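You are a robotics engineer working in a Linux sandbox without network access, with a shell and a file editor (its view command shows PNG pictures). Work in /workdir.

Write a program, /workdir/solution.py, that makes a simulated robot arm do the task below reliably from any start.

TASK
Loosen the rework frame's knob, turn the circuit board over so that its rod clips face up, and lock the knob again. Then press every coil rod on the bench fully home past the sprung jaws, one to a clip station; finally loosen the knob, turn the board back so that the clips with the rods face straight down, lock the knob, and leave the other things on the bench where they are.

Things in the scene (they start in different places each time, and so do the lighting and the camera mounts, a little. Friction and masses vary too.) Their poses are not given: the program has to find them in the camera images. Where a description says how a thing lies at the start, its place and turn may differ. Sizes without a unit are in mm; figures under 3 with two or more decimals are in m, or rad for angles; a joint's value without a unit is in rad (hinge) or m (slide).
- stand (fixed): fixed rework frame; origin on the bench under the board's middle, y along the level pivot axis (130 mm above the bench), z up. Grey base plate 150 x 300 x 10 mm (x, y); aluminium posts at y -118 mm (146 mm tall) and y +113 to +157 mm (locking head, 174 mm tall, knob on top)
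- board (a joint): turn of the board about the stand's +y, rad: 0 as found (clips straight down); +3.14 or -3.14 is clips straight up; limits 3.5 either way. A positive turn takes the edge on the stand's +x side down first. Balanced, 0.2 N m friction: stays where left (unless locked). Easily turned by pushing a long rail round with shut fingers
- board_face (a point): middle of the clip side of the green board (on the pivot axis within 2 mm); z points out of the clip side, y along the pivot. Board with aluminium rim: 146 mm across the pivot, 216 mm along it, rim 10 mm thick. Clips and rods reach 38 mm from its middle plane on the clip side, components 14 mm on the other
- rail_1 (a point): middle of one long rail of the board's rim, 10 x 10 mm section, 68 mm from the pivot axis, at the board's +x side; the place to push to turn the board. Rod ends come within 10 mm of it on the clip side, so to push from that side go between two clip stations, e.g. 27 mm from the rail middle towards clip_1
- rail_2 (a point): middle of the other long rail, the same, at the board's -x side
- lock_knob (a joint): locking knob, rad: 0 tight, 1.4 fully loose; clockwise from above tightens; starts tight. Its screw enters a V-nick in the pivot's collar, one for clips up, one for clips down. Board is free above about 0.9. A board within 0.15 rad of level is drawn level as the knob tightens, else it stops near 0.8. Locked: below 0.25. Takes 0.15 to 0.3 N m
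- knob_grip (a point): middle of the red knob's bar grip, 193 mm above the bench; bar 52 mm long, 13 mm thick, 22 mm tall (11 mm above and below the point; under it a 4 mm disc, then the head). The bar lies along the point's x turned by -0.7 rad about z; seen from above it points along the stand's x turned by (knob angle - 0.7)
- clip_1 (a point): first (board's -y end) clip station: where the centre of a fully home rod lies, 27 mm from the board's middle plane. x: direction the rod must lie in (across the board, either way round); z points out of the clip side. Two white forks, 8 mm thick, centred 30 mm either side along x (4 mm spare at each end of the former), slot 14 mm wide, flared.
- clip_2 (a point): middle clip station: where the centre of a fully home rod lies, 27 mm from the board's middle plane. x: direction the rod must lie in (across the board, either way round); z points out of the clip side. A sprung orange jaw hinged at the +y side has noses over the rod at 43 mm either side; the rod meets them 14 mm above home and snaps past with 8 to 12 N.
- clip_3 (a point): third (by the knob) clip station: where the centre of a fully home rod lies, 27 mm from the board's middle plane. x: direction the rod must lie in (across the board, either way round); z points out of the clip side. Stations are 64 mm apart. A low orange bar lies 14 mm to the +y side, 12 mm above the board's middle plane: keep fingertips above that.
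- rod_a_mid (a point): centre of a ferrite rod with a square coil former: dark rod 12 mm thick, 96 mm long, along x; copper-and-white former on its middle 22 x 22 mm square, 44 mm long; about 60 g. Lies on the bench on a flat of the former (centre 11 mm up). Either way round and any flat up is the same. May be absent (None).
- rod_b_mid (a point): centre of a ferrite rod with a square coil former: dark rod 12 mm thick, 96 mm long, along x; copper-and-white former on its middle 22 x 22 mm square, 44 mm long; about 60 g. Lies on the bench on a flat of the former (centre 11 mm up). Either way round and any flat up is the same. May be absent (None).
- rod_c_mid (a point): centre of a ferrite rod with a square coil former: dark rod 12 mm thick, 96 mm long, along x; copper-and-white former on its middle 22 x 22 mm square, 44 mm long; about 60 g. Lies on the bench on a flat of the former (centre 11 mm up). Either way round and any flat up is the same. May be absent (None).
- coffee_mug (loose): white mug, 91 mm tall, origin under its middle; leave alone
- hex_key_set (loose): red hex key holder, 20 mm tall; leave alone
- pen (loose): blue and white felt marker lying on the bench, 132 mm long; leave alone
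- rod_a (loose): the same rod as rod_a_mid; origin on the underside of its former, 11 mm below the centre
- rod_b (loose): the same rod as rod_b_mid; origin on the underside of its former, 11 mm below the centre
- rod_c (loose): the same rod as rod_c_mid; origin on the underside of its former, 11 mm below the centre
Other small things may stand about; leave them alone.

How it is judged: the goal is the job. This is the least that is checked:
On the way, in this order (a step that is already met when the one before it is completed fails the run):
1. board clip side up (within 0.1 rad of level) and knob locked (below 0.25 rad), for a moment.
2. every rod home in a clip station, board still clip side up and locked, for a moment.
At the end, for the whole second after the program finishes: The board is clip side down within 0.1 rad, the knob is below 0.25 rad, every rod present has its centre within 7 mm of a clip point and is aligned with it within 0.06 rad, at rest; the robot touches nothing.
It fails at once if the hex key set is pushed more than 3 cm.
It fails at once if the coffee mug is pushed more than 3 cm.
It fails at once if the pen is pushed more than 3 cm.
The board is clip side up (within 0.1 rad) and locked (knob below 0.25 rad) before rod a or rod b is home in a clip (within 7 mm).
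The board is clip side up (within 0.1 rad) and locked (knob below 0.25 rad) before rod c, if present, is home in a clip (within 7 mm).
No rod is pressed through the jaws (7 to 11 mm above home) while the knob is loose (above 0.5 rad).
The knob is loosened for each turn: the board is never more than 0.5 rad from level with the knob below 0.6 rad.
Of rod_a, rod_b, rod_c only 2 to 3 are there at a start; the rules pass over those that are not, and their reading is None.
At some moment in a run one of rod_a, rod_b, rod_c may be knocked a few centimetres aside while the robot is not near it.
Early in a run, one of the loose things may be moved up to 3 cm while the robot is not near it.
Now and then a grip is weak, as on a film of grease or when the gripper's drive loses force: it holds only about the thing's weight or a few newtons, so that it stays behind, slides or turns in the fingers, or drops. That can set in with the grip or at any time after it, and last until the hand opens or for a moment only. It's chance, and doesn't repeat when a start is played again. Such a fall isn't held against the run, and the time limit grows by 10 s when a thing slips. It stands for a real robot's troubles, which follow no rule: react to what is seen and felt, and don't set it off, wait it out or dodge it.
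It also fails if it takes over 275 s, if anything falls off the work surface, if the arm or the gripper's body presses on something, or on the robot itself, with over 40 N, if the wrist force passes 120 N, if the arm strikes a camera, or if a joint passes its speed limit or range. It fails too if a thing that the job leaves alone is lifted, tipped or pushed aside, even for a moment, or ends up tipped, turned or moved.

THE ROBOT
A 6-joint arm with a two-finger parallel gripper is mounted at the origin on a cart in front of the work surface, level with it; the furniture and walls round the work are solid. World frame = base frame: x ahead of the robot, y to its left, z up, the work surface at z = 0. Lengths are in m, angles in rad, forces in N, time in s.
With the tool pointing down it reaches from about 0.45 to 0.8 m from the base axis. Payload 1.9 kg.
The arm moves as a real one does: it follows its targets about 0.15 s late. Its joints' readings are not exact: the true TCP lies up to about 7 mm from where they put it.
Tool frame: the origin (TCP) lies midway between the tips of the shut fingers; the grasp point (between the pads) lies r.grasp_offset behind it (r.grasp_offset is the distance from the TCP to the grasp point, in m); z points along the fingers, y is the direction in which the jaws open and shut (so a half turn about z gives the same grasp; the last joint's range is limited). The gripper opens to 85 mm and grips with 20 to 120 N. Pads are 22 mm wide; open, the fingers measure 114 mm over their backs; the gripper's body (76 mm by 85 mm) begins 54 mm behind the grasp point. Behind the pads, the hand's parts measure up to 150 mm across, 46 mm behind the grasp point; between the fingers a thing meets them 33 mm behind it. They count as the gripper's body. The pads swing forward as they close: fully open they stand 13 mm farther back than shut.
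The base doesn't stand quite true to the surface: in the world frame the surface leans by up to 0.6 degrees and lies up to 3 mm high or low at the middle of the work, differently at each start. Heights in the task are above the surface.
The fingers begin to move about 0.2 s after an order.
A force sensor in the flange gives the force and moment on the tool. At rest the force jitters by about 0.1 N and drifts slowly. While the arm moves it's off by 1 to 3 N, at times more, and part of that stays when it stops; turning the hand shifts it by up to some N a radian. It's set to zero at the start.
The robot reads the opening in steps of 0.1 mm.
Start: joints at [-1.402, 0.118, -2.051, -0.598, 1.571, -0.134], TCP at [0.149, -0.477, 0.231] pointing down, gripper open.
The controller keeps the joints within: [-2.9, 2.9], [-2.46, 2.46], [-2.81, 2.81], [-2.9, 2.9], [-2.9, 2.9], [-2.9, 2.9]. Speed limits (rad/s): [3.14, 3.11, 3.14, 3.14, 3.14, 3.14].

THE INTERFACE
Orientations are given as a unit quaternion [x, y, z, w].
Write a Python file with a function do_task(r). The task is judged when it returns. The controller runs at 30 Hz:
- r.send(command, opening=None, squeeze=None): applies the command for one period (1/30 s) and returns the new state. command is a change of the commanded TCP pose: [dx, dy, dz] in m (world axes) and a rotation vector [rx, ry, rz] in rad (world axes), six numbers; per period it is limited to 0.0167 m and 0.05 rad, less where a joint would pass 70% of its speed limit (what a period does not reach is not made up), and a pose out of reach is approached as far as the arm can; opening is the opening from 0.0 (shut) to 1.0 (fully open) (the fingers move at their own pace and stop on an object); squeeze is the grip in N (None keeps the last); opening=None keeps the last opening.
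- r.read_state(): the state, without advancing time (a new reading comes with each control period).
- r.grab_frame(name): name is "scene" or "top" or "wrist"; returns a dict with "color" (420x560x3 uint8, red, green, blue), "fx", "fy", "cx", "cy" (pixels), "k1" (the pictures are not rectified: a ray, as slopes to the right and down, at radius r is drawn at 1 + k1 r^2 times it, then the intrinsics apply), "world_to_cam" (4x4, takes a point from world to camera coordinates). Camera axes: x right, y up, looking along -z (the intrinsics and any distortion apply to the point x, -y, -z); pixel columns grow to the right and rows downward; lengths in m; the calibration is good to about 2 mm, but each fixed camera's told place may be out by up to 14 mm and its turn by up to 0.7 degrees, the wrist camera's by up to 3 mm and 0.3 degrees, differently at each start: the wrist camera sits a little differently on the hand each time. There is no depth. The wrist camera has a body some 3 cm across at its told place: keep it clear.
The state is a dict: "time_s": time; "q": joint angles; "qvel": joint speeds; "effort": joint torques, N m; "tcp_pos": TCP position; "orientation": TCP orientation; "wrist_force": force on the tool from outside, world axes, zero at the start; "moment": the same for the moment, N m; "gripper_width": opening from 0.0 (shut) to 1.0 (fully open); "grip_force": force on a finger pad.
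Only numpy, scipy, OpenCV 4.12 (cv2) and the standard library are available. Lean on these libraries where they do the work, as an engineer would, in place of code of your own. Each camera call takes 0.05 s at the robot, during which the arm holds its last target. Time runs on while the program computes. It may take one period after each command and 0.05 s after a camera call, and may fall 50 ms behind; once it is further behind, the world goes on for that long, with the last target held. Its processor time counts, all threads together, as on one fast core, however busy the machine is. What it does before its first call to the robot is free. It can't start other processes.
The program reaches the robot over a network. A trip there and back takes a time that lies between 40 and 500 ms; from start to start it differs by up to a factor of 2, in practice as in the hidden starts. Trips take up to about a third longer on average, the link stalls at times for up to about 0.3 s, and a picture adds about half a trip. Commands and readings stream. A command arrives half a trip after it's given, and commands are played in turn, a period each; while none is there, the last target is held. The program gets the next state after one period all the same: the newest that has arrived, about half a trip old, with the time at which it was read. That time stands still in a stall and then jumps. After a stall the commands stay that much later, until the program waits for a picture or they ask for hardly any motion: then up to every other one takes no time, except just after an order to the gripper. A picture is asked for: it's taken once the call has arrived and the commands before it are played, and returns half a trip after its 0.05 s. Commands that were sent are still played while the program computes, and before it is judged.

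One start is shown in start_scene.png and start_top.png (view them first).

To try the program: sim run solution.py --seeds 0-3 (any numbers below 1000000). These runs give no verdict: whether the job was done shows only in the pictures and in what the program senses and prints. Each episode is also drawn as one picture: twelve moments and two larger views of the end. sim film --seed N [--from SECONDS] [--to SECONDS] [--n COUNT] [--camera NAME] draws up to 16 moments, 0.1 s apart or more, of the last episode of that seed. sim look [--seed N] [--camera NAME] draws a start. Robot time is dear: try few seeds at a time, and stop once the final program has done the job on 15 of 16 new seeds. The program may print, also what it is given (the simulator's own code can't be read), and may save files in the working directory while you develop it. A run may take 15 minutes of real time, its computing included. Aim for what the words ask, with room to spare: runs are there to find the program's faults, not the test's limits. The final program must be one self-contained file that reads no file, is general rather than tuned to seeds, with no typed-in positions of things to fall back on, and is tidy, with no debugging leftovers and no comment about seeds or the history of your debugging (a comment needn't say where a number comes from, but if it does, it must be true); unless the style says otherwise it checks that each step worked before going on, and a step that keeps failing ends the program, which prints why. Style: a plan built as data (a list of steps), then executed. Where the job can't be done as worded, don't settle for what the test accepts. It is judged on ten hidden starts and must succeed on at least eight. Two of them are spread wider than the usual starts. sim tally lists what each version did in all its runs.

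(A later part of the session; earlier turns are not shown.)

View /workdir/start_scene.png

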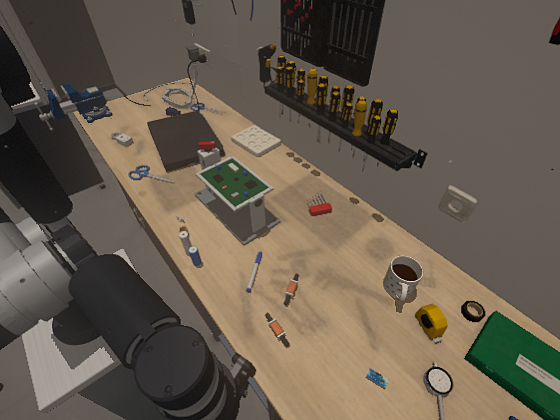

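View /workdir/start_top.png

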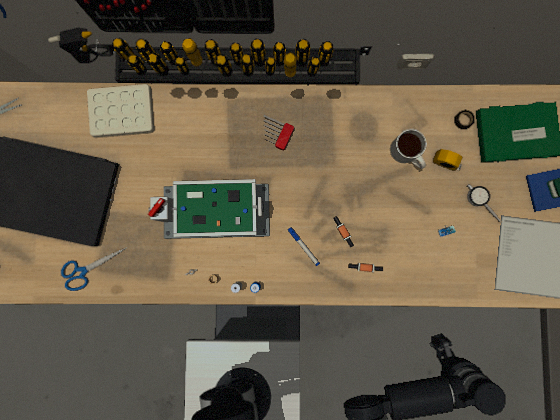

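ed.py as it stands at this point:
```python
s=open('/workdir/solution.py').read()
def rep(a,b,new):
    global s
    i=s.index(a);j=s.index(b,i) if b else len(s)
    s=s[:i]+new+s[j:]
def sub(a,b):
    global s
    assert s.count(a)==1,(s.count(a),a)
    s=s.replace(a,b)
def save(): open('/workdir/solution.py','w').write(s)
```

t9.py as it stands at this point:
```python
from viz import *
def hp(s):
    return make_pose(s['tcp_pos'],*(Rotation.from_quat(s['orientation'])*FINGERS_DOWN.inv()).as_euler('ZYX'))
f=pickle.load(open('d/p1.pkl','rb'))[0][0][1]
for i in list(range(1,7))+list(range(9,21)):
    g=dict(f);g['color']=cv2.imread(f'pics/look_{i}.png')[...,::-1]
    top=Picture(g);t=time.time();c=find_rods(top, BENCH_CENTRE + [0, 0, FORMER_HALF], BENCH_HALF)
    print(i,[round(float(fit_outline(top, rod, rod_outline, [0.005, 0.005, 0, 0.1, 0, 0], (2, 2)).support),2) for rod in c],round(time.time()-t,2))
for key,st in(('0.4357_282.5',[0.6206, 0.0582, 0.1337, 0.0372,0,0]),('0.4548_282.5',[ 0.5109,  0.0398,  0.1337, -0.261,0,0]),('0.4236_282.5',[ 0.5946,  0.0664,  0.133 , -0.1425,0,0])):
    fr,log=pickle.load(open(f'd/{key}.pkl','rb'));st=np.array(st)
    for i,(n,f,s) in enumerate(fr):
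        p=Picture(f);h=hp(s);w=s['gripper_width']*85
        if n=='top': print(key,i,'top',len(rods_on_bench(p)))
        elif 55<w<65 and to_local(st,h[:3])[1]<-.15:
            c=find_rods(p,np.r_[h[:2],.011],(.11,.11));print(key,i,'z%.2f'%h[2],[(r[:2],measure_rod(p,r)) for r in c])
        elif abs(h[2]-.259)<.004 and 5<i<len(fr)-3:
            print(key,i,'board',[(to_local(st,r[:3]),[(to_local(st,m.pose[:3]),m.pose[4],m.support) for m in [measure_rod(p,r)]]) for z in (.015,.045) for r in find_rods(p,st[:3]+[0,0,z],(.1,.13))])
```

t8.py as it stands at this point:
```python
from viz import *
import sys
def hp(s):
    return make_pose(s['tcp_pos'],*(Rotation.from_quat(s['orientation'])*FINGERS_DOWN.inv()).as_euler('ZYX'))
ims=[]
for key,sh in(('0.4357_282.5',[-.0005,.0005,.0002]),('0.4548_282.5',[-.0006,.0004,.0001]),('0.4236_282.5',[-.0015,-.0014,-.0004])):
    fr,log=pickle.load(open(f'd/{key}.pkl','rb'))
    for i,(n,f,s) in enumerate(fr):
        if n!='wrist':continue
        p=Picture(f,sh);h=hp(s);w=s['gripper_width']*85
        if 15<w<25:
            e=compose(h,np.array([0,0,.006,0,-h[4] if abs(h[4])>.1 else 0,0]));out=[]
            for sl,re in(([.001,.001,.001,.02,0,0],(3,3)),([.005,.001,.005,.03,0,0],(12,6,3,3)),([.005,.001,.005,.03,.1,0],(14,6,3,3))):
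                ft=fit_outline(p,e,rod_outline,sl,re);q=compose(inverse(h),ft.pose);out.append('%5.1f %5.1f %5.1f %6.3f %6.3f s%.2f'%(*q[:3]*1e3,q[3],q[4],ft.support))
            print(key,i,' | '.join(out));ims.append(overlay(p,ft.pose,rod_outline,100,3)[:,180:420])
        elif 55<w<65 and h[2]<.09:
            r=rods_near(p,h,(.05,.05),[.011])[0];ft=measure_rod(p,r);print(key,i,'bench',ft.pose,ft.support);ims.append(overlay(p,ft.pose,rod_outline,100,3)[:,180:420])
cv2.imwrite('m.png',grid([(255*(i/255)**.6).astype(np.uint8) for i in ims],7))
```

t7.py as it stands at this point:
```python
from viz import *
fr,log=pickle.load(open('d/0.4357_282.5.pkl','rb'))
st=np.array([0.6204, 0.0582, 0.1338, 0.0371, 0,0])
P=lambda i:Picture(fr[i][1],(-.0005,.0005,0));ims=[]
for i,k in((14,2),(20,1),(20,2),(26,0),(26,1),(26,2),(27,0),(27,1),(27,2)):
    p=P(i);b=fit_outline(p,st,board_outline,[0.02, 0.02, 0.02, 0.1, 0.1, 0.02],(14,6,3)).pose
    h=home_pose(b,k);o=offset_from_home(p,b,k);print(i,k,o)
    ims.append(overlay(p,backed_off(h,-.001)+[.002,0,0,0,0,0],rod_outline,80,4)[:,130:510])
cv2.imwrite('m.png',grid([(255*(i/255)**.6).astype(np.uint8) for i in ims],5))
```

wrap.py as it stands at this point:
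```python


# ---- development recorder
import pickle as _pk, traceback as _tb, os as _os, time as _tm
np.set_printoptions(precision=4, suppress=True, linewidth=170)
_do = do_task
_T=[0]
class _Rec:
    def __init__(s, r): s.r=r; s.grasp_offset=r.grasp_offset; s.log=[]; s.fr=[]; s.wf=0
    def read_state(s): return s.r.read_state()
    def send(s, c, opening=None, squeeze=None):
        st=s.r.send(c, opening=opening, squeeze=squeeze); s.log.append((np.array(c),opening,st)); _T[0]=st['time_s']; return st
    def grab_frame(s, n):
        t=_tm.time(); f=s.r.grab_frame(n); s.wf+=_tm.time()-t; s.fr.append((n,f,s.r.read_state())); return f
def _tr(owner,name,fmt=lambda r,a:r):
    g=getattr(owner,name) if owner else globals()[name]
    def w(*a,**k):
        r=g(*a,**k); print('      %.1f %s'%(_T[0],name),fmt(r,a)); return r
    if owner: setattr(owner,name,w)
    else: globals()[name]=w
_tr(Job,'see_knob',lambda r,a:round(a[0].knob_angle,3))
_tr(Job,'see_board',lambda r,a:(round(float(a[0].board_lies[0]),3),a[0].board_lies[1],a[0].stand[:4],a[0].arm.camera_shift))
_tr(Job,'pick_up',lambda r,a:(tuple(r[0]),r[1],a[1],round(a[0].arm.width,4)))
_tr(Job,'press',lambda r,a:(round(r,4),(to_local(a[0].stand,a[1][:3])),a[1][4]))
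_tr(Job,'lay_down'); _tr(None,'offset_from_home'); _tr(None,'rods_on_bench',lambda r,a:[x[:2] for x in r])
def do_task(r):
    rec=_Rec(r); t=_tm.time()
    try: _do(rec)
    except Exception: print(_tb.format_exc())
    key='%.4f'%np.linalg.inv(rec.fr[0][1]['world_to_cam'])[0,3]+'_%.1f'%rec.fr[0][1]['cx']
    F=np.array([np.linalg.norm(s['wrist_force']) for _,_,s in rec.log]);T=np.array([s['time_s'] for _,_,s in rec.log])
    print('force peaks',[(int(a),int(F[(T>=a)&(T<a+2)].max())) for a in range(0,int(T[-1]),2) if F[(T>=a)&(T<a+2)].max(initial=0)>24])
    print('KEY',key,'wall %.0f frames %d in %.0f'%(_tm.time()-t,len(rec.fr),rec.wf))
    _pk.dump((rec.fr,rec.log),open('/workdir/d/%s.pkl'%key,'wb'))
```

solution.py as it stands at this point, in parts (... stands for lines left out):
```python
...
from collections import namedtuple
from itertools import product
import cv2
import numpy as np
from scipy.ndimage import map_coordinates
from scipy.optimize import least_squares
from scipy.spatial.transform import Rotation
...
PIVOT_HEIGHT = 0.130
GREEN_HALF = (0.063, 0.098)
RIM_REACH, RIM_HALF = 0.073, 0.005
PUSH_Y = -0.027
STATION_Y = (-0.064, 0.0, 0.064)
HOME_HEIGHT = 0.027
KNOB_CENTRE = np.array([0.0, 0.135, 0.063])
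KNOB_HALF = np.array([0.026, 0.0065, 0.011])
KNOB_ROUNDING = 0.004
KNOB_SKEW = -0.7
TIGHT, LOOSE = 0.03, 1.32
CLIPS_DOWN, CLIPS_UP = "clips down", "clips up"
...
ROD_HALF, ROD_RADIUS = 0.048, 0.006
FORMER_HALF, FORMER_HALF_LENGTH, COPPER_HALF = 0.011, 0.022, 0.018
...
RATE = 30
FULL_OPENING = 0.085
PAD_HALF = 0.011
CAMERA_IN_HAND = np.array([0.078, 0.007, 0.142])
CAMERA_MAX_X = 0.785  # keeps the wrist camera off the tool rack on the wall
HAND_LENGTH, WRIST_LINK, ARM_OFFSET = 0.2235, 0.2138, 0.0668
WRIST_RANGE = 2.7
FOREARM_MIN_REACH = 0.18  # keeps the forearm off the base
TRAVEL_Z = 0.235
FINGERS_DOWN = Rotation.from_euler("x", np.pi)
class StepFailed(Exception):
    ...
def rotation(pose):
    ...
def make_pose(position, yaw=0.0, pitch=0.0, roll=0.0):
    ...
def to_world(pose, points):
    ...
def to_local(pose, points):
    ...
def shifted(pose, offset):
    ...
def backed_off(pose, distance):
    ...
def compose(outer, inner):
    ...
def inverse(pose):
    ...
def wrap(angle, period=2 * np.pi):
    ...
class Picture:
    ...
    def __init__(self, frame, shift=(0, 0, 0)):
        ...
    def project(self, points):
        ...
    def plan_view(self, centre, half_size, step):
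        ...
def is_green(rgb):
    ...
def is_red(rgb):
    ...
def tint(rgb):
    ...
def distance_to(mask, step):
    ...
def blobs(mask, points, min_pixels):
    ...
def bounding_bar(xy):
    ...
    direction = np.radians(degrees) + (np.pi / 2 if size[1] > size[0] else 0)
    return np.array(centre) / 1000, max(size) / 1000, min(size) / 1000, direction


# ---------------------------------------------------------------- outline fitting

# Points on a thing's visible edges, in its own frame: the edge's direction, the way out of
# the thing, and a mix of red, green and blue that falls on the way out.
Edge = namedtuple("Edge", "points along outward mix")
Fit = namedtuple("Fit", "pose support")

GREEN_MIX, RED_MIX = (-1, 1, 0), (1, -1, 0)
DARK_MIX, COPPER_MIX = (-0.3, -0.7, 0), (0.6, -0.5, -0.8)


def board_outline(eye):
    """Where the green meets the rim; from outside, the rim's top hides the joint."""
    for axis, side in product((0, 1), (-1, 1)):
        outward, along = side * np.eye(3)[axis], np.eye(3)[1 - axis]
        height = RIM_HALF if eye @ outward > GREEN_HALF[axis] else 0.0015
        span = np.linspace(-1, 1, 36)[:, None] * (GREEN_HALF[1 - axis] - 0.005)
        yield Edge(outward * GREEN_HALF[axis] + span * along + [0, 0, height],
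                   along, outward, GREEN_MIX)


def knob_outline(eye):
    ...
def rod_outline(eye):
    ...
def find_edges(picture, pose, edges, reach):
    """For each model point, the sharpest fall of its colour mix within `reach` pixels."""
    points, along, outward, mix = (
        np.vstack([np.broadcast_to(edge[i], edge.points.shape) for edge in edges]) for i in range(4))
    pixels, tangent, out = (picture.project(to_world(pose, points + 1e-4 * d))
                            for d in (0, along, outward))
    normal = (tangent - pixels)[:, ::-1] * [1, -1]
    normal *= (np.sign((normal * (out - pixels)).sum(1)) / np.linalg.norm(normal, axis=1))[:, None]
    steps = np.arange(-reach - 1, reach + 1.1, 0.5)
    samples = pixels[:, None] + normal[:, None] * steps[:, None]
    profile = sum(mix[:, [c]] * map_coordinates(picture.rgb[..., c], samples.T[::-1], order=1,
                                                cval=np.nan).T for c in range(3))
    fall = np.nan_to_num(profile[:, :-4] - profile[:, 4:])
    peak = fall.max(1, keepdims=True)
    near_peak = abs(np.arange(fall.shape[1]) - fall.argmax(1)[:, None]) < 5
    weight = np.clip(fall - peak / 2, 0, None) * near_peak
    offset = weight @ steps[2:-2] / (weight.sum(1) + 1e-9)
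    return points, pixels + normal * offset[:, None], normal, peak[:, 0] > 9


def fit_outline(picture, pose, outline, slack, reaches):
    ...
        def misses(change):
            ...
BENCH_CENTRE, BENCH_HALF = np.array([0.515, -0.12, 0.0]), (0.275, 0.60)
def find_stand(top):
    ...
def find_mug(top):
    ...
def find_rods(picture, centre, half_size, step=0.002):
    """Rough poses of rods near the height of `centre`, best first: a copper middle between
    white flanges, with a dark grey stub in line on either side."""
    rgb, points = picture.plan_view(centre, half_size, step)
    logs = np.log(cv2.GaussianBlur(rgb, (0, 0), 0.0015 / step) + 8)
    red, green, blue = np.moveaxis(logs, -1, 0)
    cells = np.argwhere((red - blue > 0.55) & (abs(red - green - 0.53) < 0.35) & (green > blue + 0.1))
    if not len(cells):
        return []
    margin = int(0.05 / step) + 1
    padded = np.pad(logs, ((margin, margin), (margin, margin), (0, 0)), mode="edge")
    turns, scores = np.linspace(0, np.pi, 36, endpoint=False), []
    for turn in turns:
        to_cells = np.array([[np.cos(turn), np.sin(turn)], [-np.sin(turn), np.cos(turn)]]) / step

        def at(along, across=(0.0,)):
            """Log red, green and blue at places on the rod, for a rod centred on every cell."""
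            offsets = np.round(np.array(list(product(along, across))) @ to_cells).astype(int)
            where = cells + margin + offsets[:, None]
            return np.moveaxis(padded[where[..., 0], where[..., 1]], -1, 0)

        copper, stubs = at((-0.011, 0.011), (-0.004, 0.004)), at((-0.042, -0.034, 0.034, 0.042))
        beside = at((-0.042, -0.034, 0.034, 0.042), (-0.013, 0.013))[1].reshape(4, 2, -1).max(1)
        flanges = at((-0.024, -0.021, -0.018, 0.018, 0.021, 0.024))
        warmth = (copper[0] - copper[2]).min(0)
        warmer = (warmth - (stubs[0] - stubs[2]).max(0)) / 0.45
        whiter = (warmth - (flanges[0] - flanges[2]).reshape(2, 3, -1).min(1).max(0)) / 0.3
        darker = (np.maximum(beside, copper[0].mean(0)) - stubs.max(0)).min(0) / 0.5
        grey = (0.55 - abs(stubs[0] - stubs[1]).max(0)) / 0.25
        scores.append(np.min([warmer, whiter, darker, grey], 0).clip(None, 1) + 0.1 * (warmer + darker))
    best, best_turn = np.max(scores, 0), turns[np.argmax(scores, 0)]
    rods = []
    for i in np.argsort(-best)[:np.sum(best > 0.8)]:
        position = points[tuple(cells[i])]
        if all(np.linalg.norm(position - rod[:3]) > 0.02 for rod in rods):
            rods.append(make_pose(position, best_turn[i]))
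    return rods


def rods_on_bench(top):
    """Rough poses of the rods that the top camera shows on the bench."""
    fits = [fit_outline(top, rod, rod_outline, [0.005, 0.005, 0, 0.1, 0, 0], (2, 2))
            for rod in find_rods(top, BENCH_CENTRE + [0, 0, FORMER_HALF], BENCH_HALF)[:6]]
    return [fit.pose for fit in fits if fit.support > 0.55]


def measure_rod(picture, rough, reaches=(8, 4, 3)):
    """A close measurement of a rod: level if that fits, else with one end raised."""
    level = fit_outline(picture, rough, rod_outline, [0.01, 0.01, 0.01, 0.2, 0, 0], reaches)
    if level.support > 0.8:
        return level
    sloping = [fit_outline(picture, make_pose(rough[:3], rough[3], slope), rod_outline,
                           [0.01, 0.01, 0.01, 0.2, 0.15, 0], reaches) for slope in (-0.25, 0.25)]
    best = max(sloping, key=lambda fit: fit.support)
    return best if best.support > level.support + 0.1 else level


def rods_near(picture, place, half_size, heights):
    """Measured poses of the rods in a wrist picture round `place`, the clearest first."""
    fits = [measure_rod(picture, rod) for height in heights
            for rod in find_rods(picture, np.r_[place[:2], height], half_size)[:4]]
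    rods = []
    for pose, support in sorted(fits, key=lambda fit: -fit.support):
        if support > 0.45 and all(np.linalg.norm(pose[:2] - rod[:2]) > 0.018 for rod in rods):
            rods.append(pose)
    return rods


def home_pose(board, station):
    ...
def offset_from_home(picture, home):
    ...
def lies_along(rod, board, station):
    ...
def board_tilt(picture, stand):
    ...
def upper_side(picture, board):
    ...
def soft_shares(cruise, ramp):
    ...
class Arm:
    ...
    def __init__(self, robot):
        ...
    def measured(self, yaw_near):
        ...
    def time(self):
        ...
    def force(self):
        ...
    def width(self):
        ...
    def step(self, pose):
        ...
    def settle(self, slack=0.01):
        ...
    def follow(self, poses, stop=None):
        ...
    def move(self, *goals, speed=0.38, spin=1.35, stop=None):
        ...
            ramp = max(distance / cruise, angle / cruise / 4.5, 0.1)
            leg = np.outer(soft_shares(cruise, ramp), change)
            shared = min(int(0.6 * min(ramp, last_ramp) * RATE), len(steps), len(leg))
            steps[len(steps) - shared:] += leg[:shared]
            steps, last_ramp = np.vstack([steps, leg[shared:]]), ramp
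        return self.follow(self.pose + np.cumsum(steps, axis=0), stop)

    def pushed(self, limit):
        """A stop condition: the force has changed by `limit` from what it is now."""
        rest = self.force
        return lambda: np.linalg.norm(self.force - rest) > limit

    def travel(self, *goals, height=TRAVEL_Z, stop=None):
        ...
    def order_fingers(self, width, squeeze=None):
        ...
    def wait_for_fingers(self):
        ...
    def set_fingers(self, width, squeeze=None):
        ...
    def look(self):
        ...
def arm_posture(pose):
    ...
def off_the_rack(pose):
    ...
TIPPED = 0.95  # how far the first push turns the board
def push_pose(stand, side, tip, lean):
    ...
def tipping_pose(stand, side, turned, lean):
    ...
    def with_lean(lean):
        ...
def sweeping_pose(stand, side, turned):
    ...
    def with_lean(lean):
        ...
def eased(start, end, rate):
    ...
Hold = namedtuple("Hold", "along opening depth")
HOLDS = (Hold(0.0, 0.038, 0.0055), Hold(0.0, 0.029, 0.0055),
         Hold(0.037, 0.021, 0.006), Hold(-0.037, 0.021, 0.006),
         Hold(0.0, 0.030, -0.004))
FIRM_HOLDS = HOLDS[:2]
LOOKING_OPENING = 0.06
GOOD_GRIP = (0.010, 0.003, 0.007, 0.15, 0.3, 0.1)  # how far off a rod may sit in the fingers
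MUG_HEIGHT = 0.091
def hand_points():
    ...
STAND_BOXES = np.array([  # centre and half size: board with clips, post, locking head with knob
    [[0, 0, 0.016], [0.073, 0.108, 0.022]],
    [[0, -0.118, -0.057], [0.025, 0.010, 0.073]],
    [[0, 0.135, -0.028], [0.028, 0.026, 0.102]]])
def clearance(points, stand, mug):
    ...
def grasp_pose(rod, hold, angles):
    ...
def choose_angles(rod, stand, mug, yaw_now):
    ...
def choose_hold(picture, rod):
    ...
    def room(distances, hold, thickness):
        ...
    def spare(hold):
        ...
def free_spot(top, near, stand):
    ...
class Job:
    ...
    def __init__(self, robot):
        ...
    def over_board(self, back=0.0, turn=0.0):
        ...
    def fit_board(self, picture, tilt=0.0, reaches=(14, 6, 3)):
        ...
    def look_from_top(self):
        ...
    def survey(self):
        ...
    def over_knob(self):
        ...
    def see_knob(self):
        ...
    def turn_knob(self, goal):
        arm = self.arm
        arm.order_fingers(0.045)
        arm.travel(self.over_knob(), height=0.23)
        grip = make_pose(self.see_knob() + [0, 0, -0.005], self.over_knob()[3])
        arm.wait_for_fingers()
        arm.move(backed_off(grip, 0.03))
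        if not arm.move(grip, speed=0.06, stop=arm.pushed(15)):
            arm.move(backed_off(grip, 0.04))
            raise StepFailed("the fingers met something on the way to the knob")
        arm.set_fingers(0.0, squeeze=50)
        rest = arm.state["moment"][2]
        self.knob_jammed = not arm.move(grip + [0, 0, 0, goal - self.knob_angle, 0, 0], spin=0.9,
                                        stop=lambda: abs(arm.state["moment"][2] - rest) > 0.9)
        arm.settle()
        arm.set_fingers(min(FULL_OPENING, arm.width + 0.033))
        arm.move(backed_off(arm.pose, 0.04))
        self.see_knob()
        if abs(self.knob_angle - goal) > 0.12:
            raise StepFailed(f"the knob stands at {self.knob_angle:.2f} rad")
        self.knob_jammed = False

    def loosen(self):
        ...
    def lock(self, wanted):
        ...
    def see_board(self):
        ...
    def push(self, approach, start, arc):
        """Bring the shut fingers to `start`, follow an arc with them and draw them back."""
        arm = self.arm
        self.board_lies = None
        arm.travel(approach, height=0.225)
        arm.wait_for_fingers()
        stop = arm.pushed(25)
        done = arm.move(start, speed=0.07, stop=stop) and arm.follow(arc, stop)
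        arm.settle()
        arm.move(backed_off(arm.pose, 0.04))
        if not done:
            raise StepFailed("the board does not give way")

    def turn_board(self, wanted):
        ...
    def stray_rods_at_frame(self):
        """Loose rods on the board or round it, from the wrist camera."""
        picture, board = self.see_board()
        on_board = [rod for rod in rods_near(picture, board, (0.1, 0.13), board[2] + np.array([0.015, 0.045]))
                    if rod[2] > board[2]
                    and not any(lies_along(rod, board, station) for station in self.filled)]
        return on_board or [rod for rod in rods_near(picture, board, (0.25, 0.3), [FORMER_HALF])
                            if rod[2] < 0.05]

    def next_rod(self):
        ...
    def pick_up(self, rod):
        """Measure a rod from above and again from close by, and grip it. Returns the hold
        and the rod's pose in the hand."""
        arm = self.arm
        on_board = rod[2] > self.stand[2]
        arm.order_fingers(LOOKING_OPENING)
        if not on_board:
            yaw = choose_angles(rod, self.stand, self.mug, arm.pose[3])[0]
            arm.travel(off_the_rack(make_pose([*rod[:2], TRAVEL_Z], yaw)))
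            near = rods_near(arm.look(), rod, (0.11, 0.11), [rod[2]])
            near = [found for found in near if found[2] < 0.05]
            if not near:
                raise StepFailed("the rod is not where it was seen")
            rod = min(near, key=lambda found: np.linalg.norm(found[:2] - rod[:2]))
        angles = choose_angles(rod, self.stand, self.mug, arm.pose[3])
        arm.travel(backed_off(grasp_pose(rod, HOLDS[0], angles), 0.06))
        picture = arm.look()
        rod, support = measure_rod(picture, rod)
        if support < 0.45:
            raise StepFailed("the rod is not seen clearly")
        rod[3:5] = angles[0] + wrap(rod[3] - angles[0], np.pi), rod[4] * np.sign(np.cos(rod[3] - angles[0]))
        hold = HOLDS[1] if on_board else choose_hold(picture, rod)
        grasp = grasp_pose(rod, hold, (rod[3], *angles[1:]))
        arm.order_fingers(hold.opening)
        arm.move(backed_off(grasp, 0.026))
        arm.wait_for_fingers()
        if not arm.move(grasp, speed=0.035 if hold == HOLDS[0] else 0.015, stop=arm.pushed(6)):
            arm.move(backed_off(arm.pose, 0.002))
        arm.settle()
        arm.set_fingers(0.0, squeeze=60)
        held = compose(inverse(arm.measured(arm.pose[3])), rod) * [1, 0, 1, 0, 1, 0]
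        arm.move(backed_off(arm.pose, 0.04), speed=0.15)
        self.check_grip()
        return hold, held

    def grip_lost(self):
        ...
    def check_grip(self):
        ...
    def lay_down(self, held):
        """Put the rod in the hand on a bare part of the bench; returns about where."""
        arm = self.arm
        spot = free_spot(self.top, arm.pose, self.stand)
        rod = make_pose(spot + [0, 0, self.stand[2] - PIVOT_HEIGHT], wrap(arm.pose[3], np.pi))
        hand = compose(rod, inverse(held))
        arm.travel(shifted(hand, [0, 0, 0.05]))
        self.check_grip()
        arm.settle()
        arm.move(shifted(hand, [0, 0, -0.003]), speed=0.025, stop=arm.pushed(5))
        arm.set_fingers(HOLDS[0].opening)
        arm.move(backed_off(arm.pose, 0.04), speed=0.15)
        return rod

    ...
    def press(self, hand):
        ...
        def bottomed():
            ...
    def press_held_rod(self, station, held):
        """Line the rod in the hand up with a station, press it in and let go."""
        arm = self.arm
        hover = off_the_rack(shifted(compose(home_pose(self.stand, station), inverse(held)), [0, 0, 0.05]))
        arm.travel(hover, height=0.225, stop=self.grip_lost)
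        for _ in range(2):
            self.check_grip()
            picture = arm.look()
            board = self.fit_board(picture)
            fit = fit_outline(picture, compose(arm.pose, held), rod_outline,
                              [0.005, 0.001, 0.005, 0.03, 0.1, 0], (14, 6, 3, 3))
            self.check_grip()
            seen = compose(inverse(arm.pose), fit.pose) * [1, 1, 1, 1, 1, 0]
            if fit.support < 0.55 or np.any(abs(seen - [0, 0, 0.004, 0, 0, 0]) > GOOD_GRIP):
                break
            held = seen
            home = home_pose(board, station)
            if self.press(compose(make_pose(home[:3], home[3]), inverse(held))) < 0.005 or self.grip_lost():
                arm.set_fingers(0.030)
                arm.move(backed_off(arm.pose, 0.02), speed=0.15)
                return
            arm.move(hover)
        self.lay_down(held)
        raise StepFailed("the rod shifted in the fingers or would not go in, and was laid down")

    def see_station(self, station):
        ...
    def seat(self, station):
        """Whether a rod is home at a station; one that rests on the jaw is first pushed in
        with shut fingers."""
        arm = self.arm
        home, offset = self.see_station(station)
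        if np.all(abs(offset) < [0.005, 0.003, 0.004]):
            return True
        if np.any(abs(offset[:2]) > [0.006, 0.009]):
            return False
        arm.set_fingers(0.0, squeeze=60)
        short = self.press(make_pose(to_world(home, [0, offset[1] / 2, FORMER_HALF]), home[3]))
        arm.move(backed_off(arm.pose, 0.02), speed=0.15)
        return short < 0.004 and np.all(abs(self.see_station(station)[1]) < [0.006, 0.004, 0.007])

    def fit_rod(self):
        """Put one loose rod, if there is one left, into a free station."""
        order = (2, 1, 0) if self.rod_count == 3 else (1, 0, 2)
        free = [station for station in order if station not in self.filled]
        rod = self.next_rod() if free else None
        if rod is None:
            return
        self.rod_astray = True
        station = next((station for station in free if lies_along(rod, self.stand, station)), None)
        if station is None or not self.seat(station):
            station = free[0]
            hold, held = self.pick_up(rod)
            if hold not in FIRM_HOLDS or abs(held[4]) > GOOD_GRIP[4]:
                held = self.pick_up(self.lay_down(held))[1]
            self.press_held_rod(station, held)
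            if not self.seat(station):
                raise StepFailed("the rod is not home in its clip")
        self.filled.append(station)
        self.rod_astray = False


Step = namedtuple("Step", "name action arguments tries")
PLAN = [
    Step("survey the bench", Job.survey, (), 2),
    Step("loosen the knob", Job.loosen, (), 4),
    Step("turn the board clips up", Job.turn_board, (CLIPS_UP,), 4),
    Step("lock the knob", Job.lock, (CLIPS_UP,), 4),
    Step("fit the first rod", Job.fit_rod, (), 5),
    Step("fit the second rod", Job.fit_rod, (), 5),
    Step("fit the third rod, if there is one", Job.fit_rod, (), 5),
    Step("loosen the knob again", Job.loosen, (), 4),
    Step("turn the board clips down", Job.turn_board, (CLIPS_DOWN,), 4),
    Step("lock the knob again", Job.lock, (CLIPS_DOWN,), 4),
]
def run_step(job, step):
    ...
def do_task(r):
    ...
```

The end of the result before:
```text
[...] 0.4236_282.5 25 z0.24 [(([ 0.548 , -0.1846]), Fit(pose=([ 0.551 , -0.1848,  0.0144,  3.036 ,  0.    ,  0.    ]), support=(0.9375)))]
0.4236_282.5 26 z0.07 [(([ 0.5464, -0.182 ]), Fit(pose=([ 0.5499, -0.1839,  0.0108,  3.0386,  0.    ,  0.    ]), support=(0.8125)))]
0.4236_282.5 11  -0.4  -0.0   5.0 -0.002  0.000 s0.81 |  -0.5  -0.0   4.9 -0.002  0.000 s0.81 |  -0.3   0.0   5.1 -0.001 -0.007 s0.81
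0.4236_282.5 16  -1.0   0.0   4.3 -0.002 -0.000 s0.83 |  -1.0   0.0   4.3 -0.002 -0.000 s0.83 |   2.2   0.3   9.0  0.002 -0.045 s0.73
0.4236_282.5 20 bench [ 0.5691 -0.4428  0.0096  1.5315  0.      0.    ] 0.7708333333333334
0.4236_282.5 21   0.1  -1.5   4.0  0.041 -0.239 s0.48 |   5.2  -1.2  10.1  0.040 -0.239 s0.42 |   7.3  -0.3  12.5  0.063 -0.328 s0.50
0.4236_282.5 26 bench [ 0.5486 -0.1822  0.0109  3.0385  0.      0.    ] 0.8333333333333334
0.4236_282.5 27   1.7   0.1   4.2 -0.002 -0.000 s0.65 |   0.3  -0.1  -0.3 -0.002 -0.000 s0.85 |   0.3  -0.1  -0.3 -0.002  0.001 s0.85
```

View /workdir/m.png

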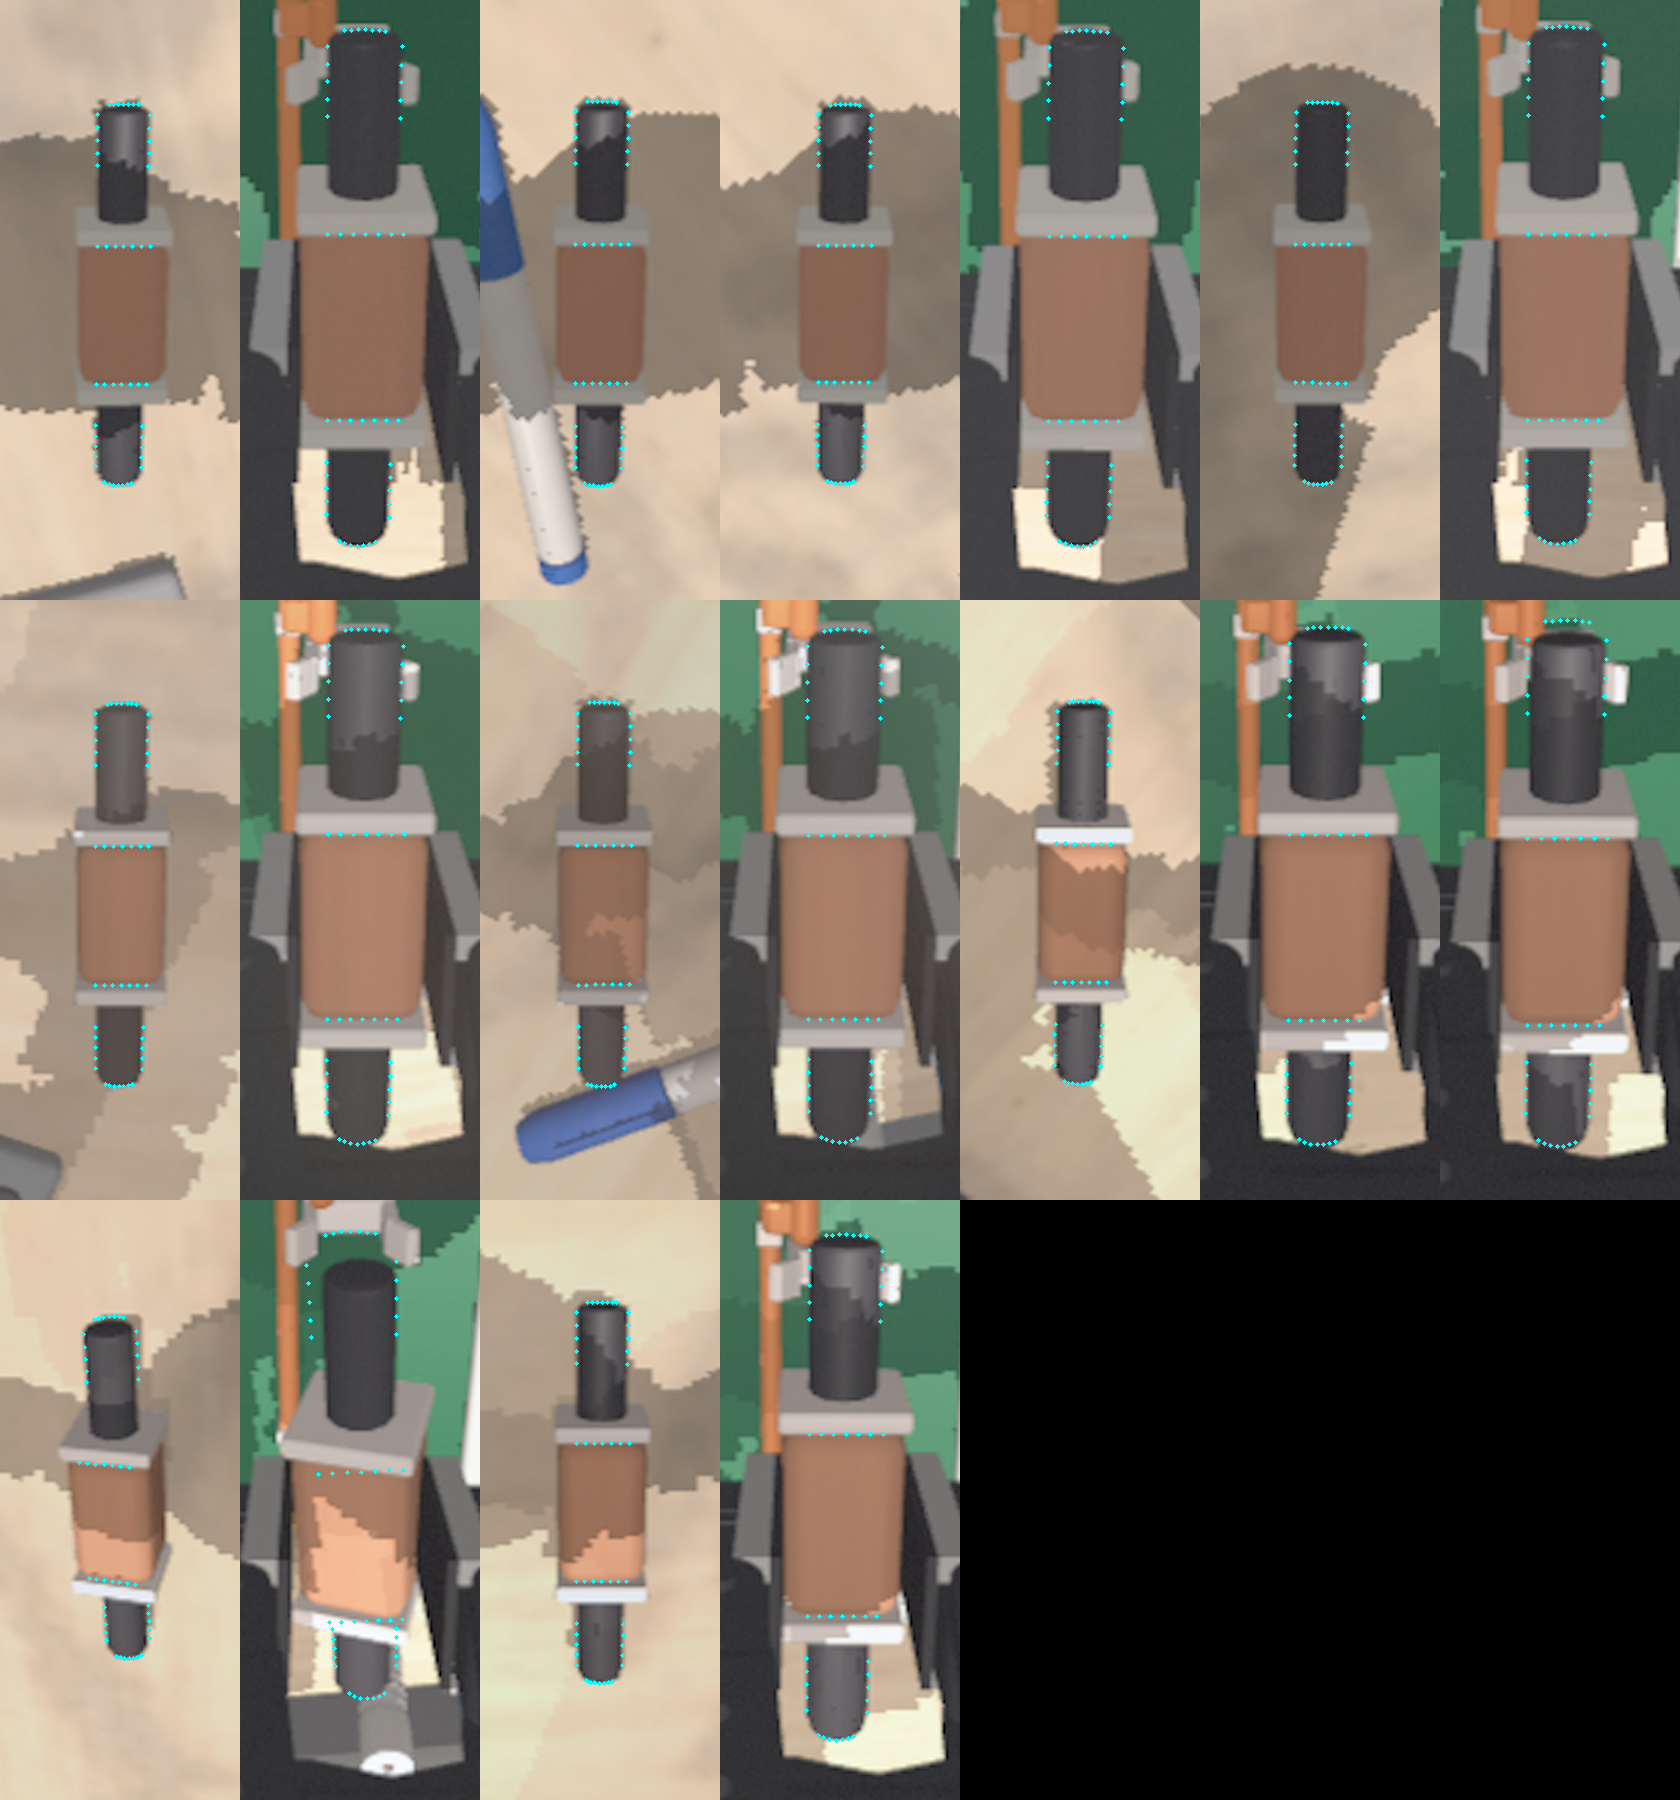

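```bash
cd /workdir; python3 - <<'E'
from ed import *
sub('''# the thing, and a mix of red, green and blue that falls on the way out.''','''# the thing, and a mix of red, green, blue and colourfulness that falls on the way out.''')
rep("GREEN_MIX, RED_MIX","def board_outline",'''GREEN_MIX, RED_MIX = (-1, 1, 0, 0), (1, -1, 0, 0)
DARK_MIX, COPPER_MIX = (-0.3, -0.5, -0.2, -0.8), (0.6, -0.5, -0.8, 0)


''')
sub('''    profile = sum(mix[:, [c]] * map_coordinates(picture.rgb[..., c], samples.T[::-1], order=1,
                                                cval=np.nan).T for c in range(3))
''','''    colours = [map_coordinates(picture.rgb[..., c], samples.T[::-1], order=1, cval=np.nan).T
               for c in range(3)]
    profile = np.einsum("pc,cps->ps", mix, [*colours, np.ptp(colours, axis=0)])
''')
sub("cells = np.argwhere((red - blue > 0.55) & (abs(red - green - 0.53) < 0.35) & (green > blue + 0.1))",
"""least_red = max(0.18, np.median(red - green) + 0.12)
    cells = np.argwhere((red - blue > 0.55) & (green - blue > 0.1)
                        & (red - green > least_red) & (red - green < 0.9))""")
sub("if fit.support > 0.55]","if fit.support > 0.7]")
sub("if level.support > 0.8:","if level.support > 0.7:")
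sub("return best if best.support > level.support + 0.1 else level","return best if best.support > level.support + 0.15 and abs(best.pose[4]) > 0.1 else level")
rep("def rods_near","    rods = []\n    for pose, support",'''def measure_held_rod(picture, hand, held):
    """A rod's pose in the hand, expected to be `held`; None if it is not near there."""
    fits = [fit_outline(picture, compose(hand, held), rod_outline, [0.005, 0.001, 0.005, 0.04, turn, 0],
                        reaches) for turn, reaches in ((0, (5, 3)), (0, (14, 6, 3)), (0.12, (14, 6, 3)))]
    best = fits[np.argmax(np.array([fit.support for fit in fits]) - [0, 0.02, 0.1])]
    return compose(inverse(hand), best.pose) * [1, 1, 1, 1, 1, 0] if best.support > 0.6 else None


def rods_near(picture, place, half_size, heights, known=()):
    """Measured poses of the rods in a wrist picture round `place`, the clearest first,
    leaving out those at the `known` poses."""
    def is_new(rod):
        return all(np.linalg.norm(picture.project(rod[:3]) - picture.project(other[:3])) > 14
                   for other in known)

    fits = [measure_rod(picture, rod) for height in heights
            for rod in find_rods(picture, np.r_[place[:2], height], half_size)[:5] if is_new(rod)]
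''')
sub("if support > 0.45 and all(","if support > 0.5 and all(")
rep("        on_board = [rod for rod in rods_near","        return on_board or",'''        homes = [home_pose(board, station) for station in self.filled]
        heights = board[2] + np.array([0.015, 0.045])
        on_board = [rod for rod in rods_near(picture, board, (0.09, 0.12), heights, homes)
                    if 0.005 < rod[2] - board[2] < 0.065]
''')
rep("            fit = fit_outline(picture, compose(arm.pose, held)","            held = seen",'''            seen = measure_held_rod(picture, arm.pose, held)
            self.check_grip()
            if seen is None or np.any(abs(seen - [0, 0, 0.004, 0, 0, 0]) > GOOD_GRIP):
                break
''')
sub('''        arm.move(backed_off(arm.pose, 0.04), speed=0.15)
        return rod
''','''        arm.move(backed_off(arm.pose, 0.04), speed=0.15)
        self.rod_astray = False
        return rod
''')
sub('''            if hold not in FIRM_HOLDS or abs(held[4]) > GOOD_GRIP[4]:
                held = self.pick_up(self.lay_down(held))[1]
''','''            if not fit_to_press:
                held = self.pick_up(self.lay_down(held))[0]
''')
sub('''            hold, held = self.pick_up(rod)
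''','''            held, fit_to_press = self.pick_up(rod)
''')
sub('''        self.rod_astray = True
        station = next(''','''        station = next(''')
sub('''        arm.set_fingers(0.0, squeeze=60)
        held = compose''','''        self.rod_astray = True
        arm.set_fingers(0.0, squeeze=60)
        held = compose''')
sub("        return hold, held\n","        return held, hold in FIRM_HOLDS and abs(held[4]) < 0.28 and abs(angles[2]) < 0.2\n")
sub('''and grip it. Returns the hold
        and the rod's pose in the hand."""''','''and grip it. Returns its pose
        in the hand, and whether that grip will do to press it home."""''')
rep("        arm.set_fingers(0.0, squeeze=50)","        arm.settle()",'''        free_force, free_moment = arm.force, arm.state["moment"][2]
        arm.set_fingers(0.0, squeeze=45)
        turn = (grip + [0, 0, 0, angle, 0, 0] for angle in eased(0.0, goal - self.knob_angle, 0.85))
        self.knob_jammed = not arm.follow(arm.yielding(turn, free_force),
                                          lambda: abs(arm.state["moment"][2] - free_moment) > 0.9)
''')
sub('''    def pushed(self''','''    def yielding(self, poses, free_force):
        """The same poses, drifting with any force on the hand beyond a few newtons."""
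        drift = np.zeros(3)
        for pose in poses:
            push = self.force - free_force
            drift += 0.00009 / RATE * push * max(0.0, 1 - 3 / (np.linalg.norm(push) + 1e-9))
            yield shifted(pose, drift)

    def pushed(self''')
save()
E
sed -i "s/lambda r,a:(tuple(r\[0\]),r\[1\],a\[1\],/lambda r,a:(r,a[1],/; s/^_tr(Job,'lay_down');/_tr(Job,'lay_down'); _tr(None,'choose_hold'); _tr(None,'measure_held_rod');/" wrap.py
python3 t9.py | sed 's/array//g;s/np.float64//g' | cut -c1-330; python3 t8.py; python3 t7.py 2>&1 | tail -1
```

```text
ValueError: operands could not be broadcast together with remapped shapes [original->remapped]: (4,)  and requested shape (36,3)
Traceback (most recent call last):
  File "/workdir/t9.py", line 8, in <module>
    print(i,[round(float(fit_outline(top, rod, rod_outline, [0.005, 0.005, 0, 0.1, 0, 0], (2, 2)).support),2) for rod in c],round(time.time()-t,2))
                         ~~~~~~~~~~~^^^^^^^^^^^^^^^^^^^^^^^^^^^^^^^^^^^^^^^^^^^^^^^^^^^^^^^^^^^^^
  File "/workdir/solution.py", line 240, in fit_outline
    points, found, normal, seen = find_edges(picture, pose, edges, reach)
                                  ~~~~~~~~~~^^^^^^^^^^^^^^^^^^^^^^^^^^^^^
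  File "/workdir/solution.py", line 213, in find_edges
    points, along, outward, mix = (
    ^^^^^^^^^^^^^^^^^^^^^^^^^^^
  File "/workdir/solution.py", line 214, in <genexpr>
    np.vstack([np.broadcast_to(edge[i], edge.points.shape) for edge in edges]) for i in range(4))
               ~~~~~~~~~~~~~~~^^^^^^^^^^^^^^^^^^^^^^^^^^^^
ValueError: operands could not be broadcast together with remapped shapes [original->remapped]: (4,)  and requested shape (5,3)
Traceback (most recent call last):
  File "/workdir/t8.py", line 17, in <module>
    r=rods_near(p,h,(.05,.05),[.011])[0];ft=measure_rod(p,r);print(key,i,'bench',ft.pose,ft.support);ims.append(overlay(p,ft.pose,rod_outline,100,3)[:,180:420])
      ~~~~~~~~~^^^^^^^^^^^^^^^^^^^^^^
  File "/workdir/solution.py", line 363, in rods_near
    fits = [measure_rod(picture, rod) for height in heights
            ~~~~~~~~~~~^^^^^^^^^^^^^^
  File "/workdir/solution.py", line 339, in measure_rod
    level = fit_outline(picture, rough, rod_outline, [0.01, 0.01, 0.01, 0.2, 0, 0], reaches)
  File "/workdir/solution.py", line 240, in fit_outline
    points, found, normal, seen = find_edges(picture, pose, edges, reach)
                                  ~~~~~~~~~~^^^^^^^^^^^^^^^^^^^^^^^^^^^^^
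  File "/workdir/solution.py", line 213, in find_edges
    points, along, outward, mix = (
    ^^^^^^^^^^^^^^^^^^^^^^^^^^^
  File "/workdir/solution.py", line 214, in <genexpr>
    np.vstack([np.broadcast_to(edge[i], edge.points.shape) for edge in edges]) for i in range(4))
               ~~~~~~~~~~~~~~~^^^^^^^^^^^^^^^^^^^^^^^^^^^^
ValueError: operands could not be broadcast together with remapped shapes [original->remapped]: (4,)  and requested shape (5,3)
```

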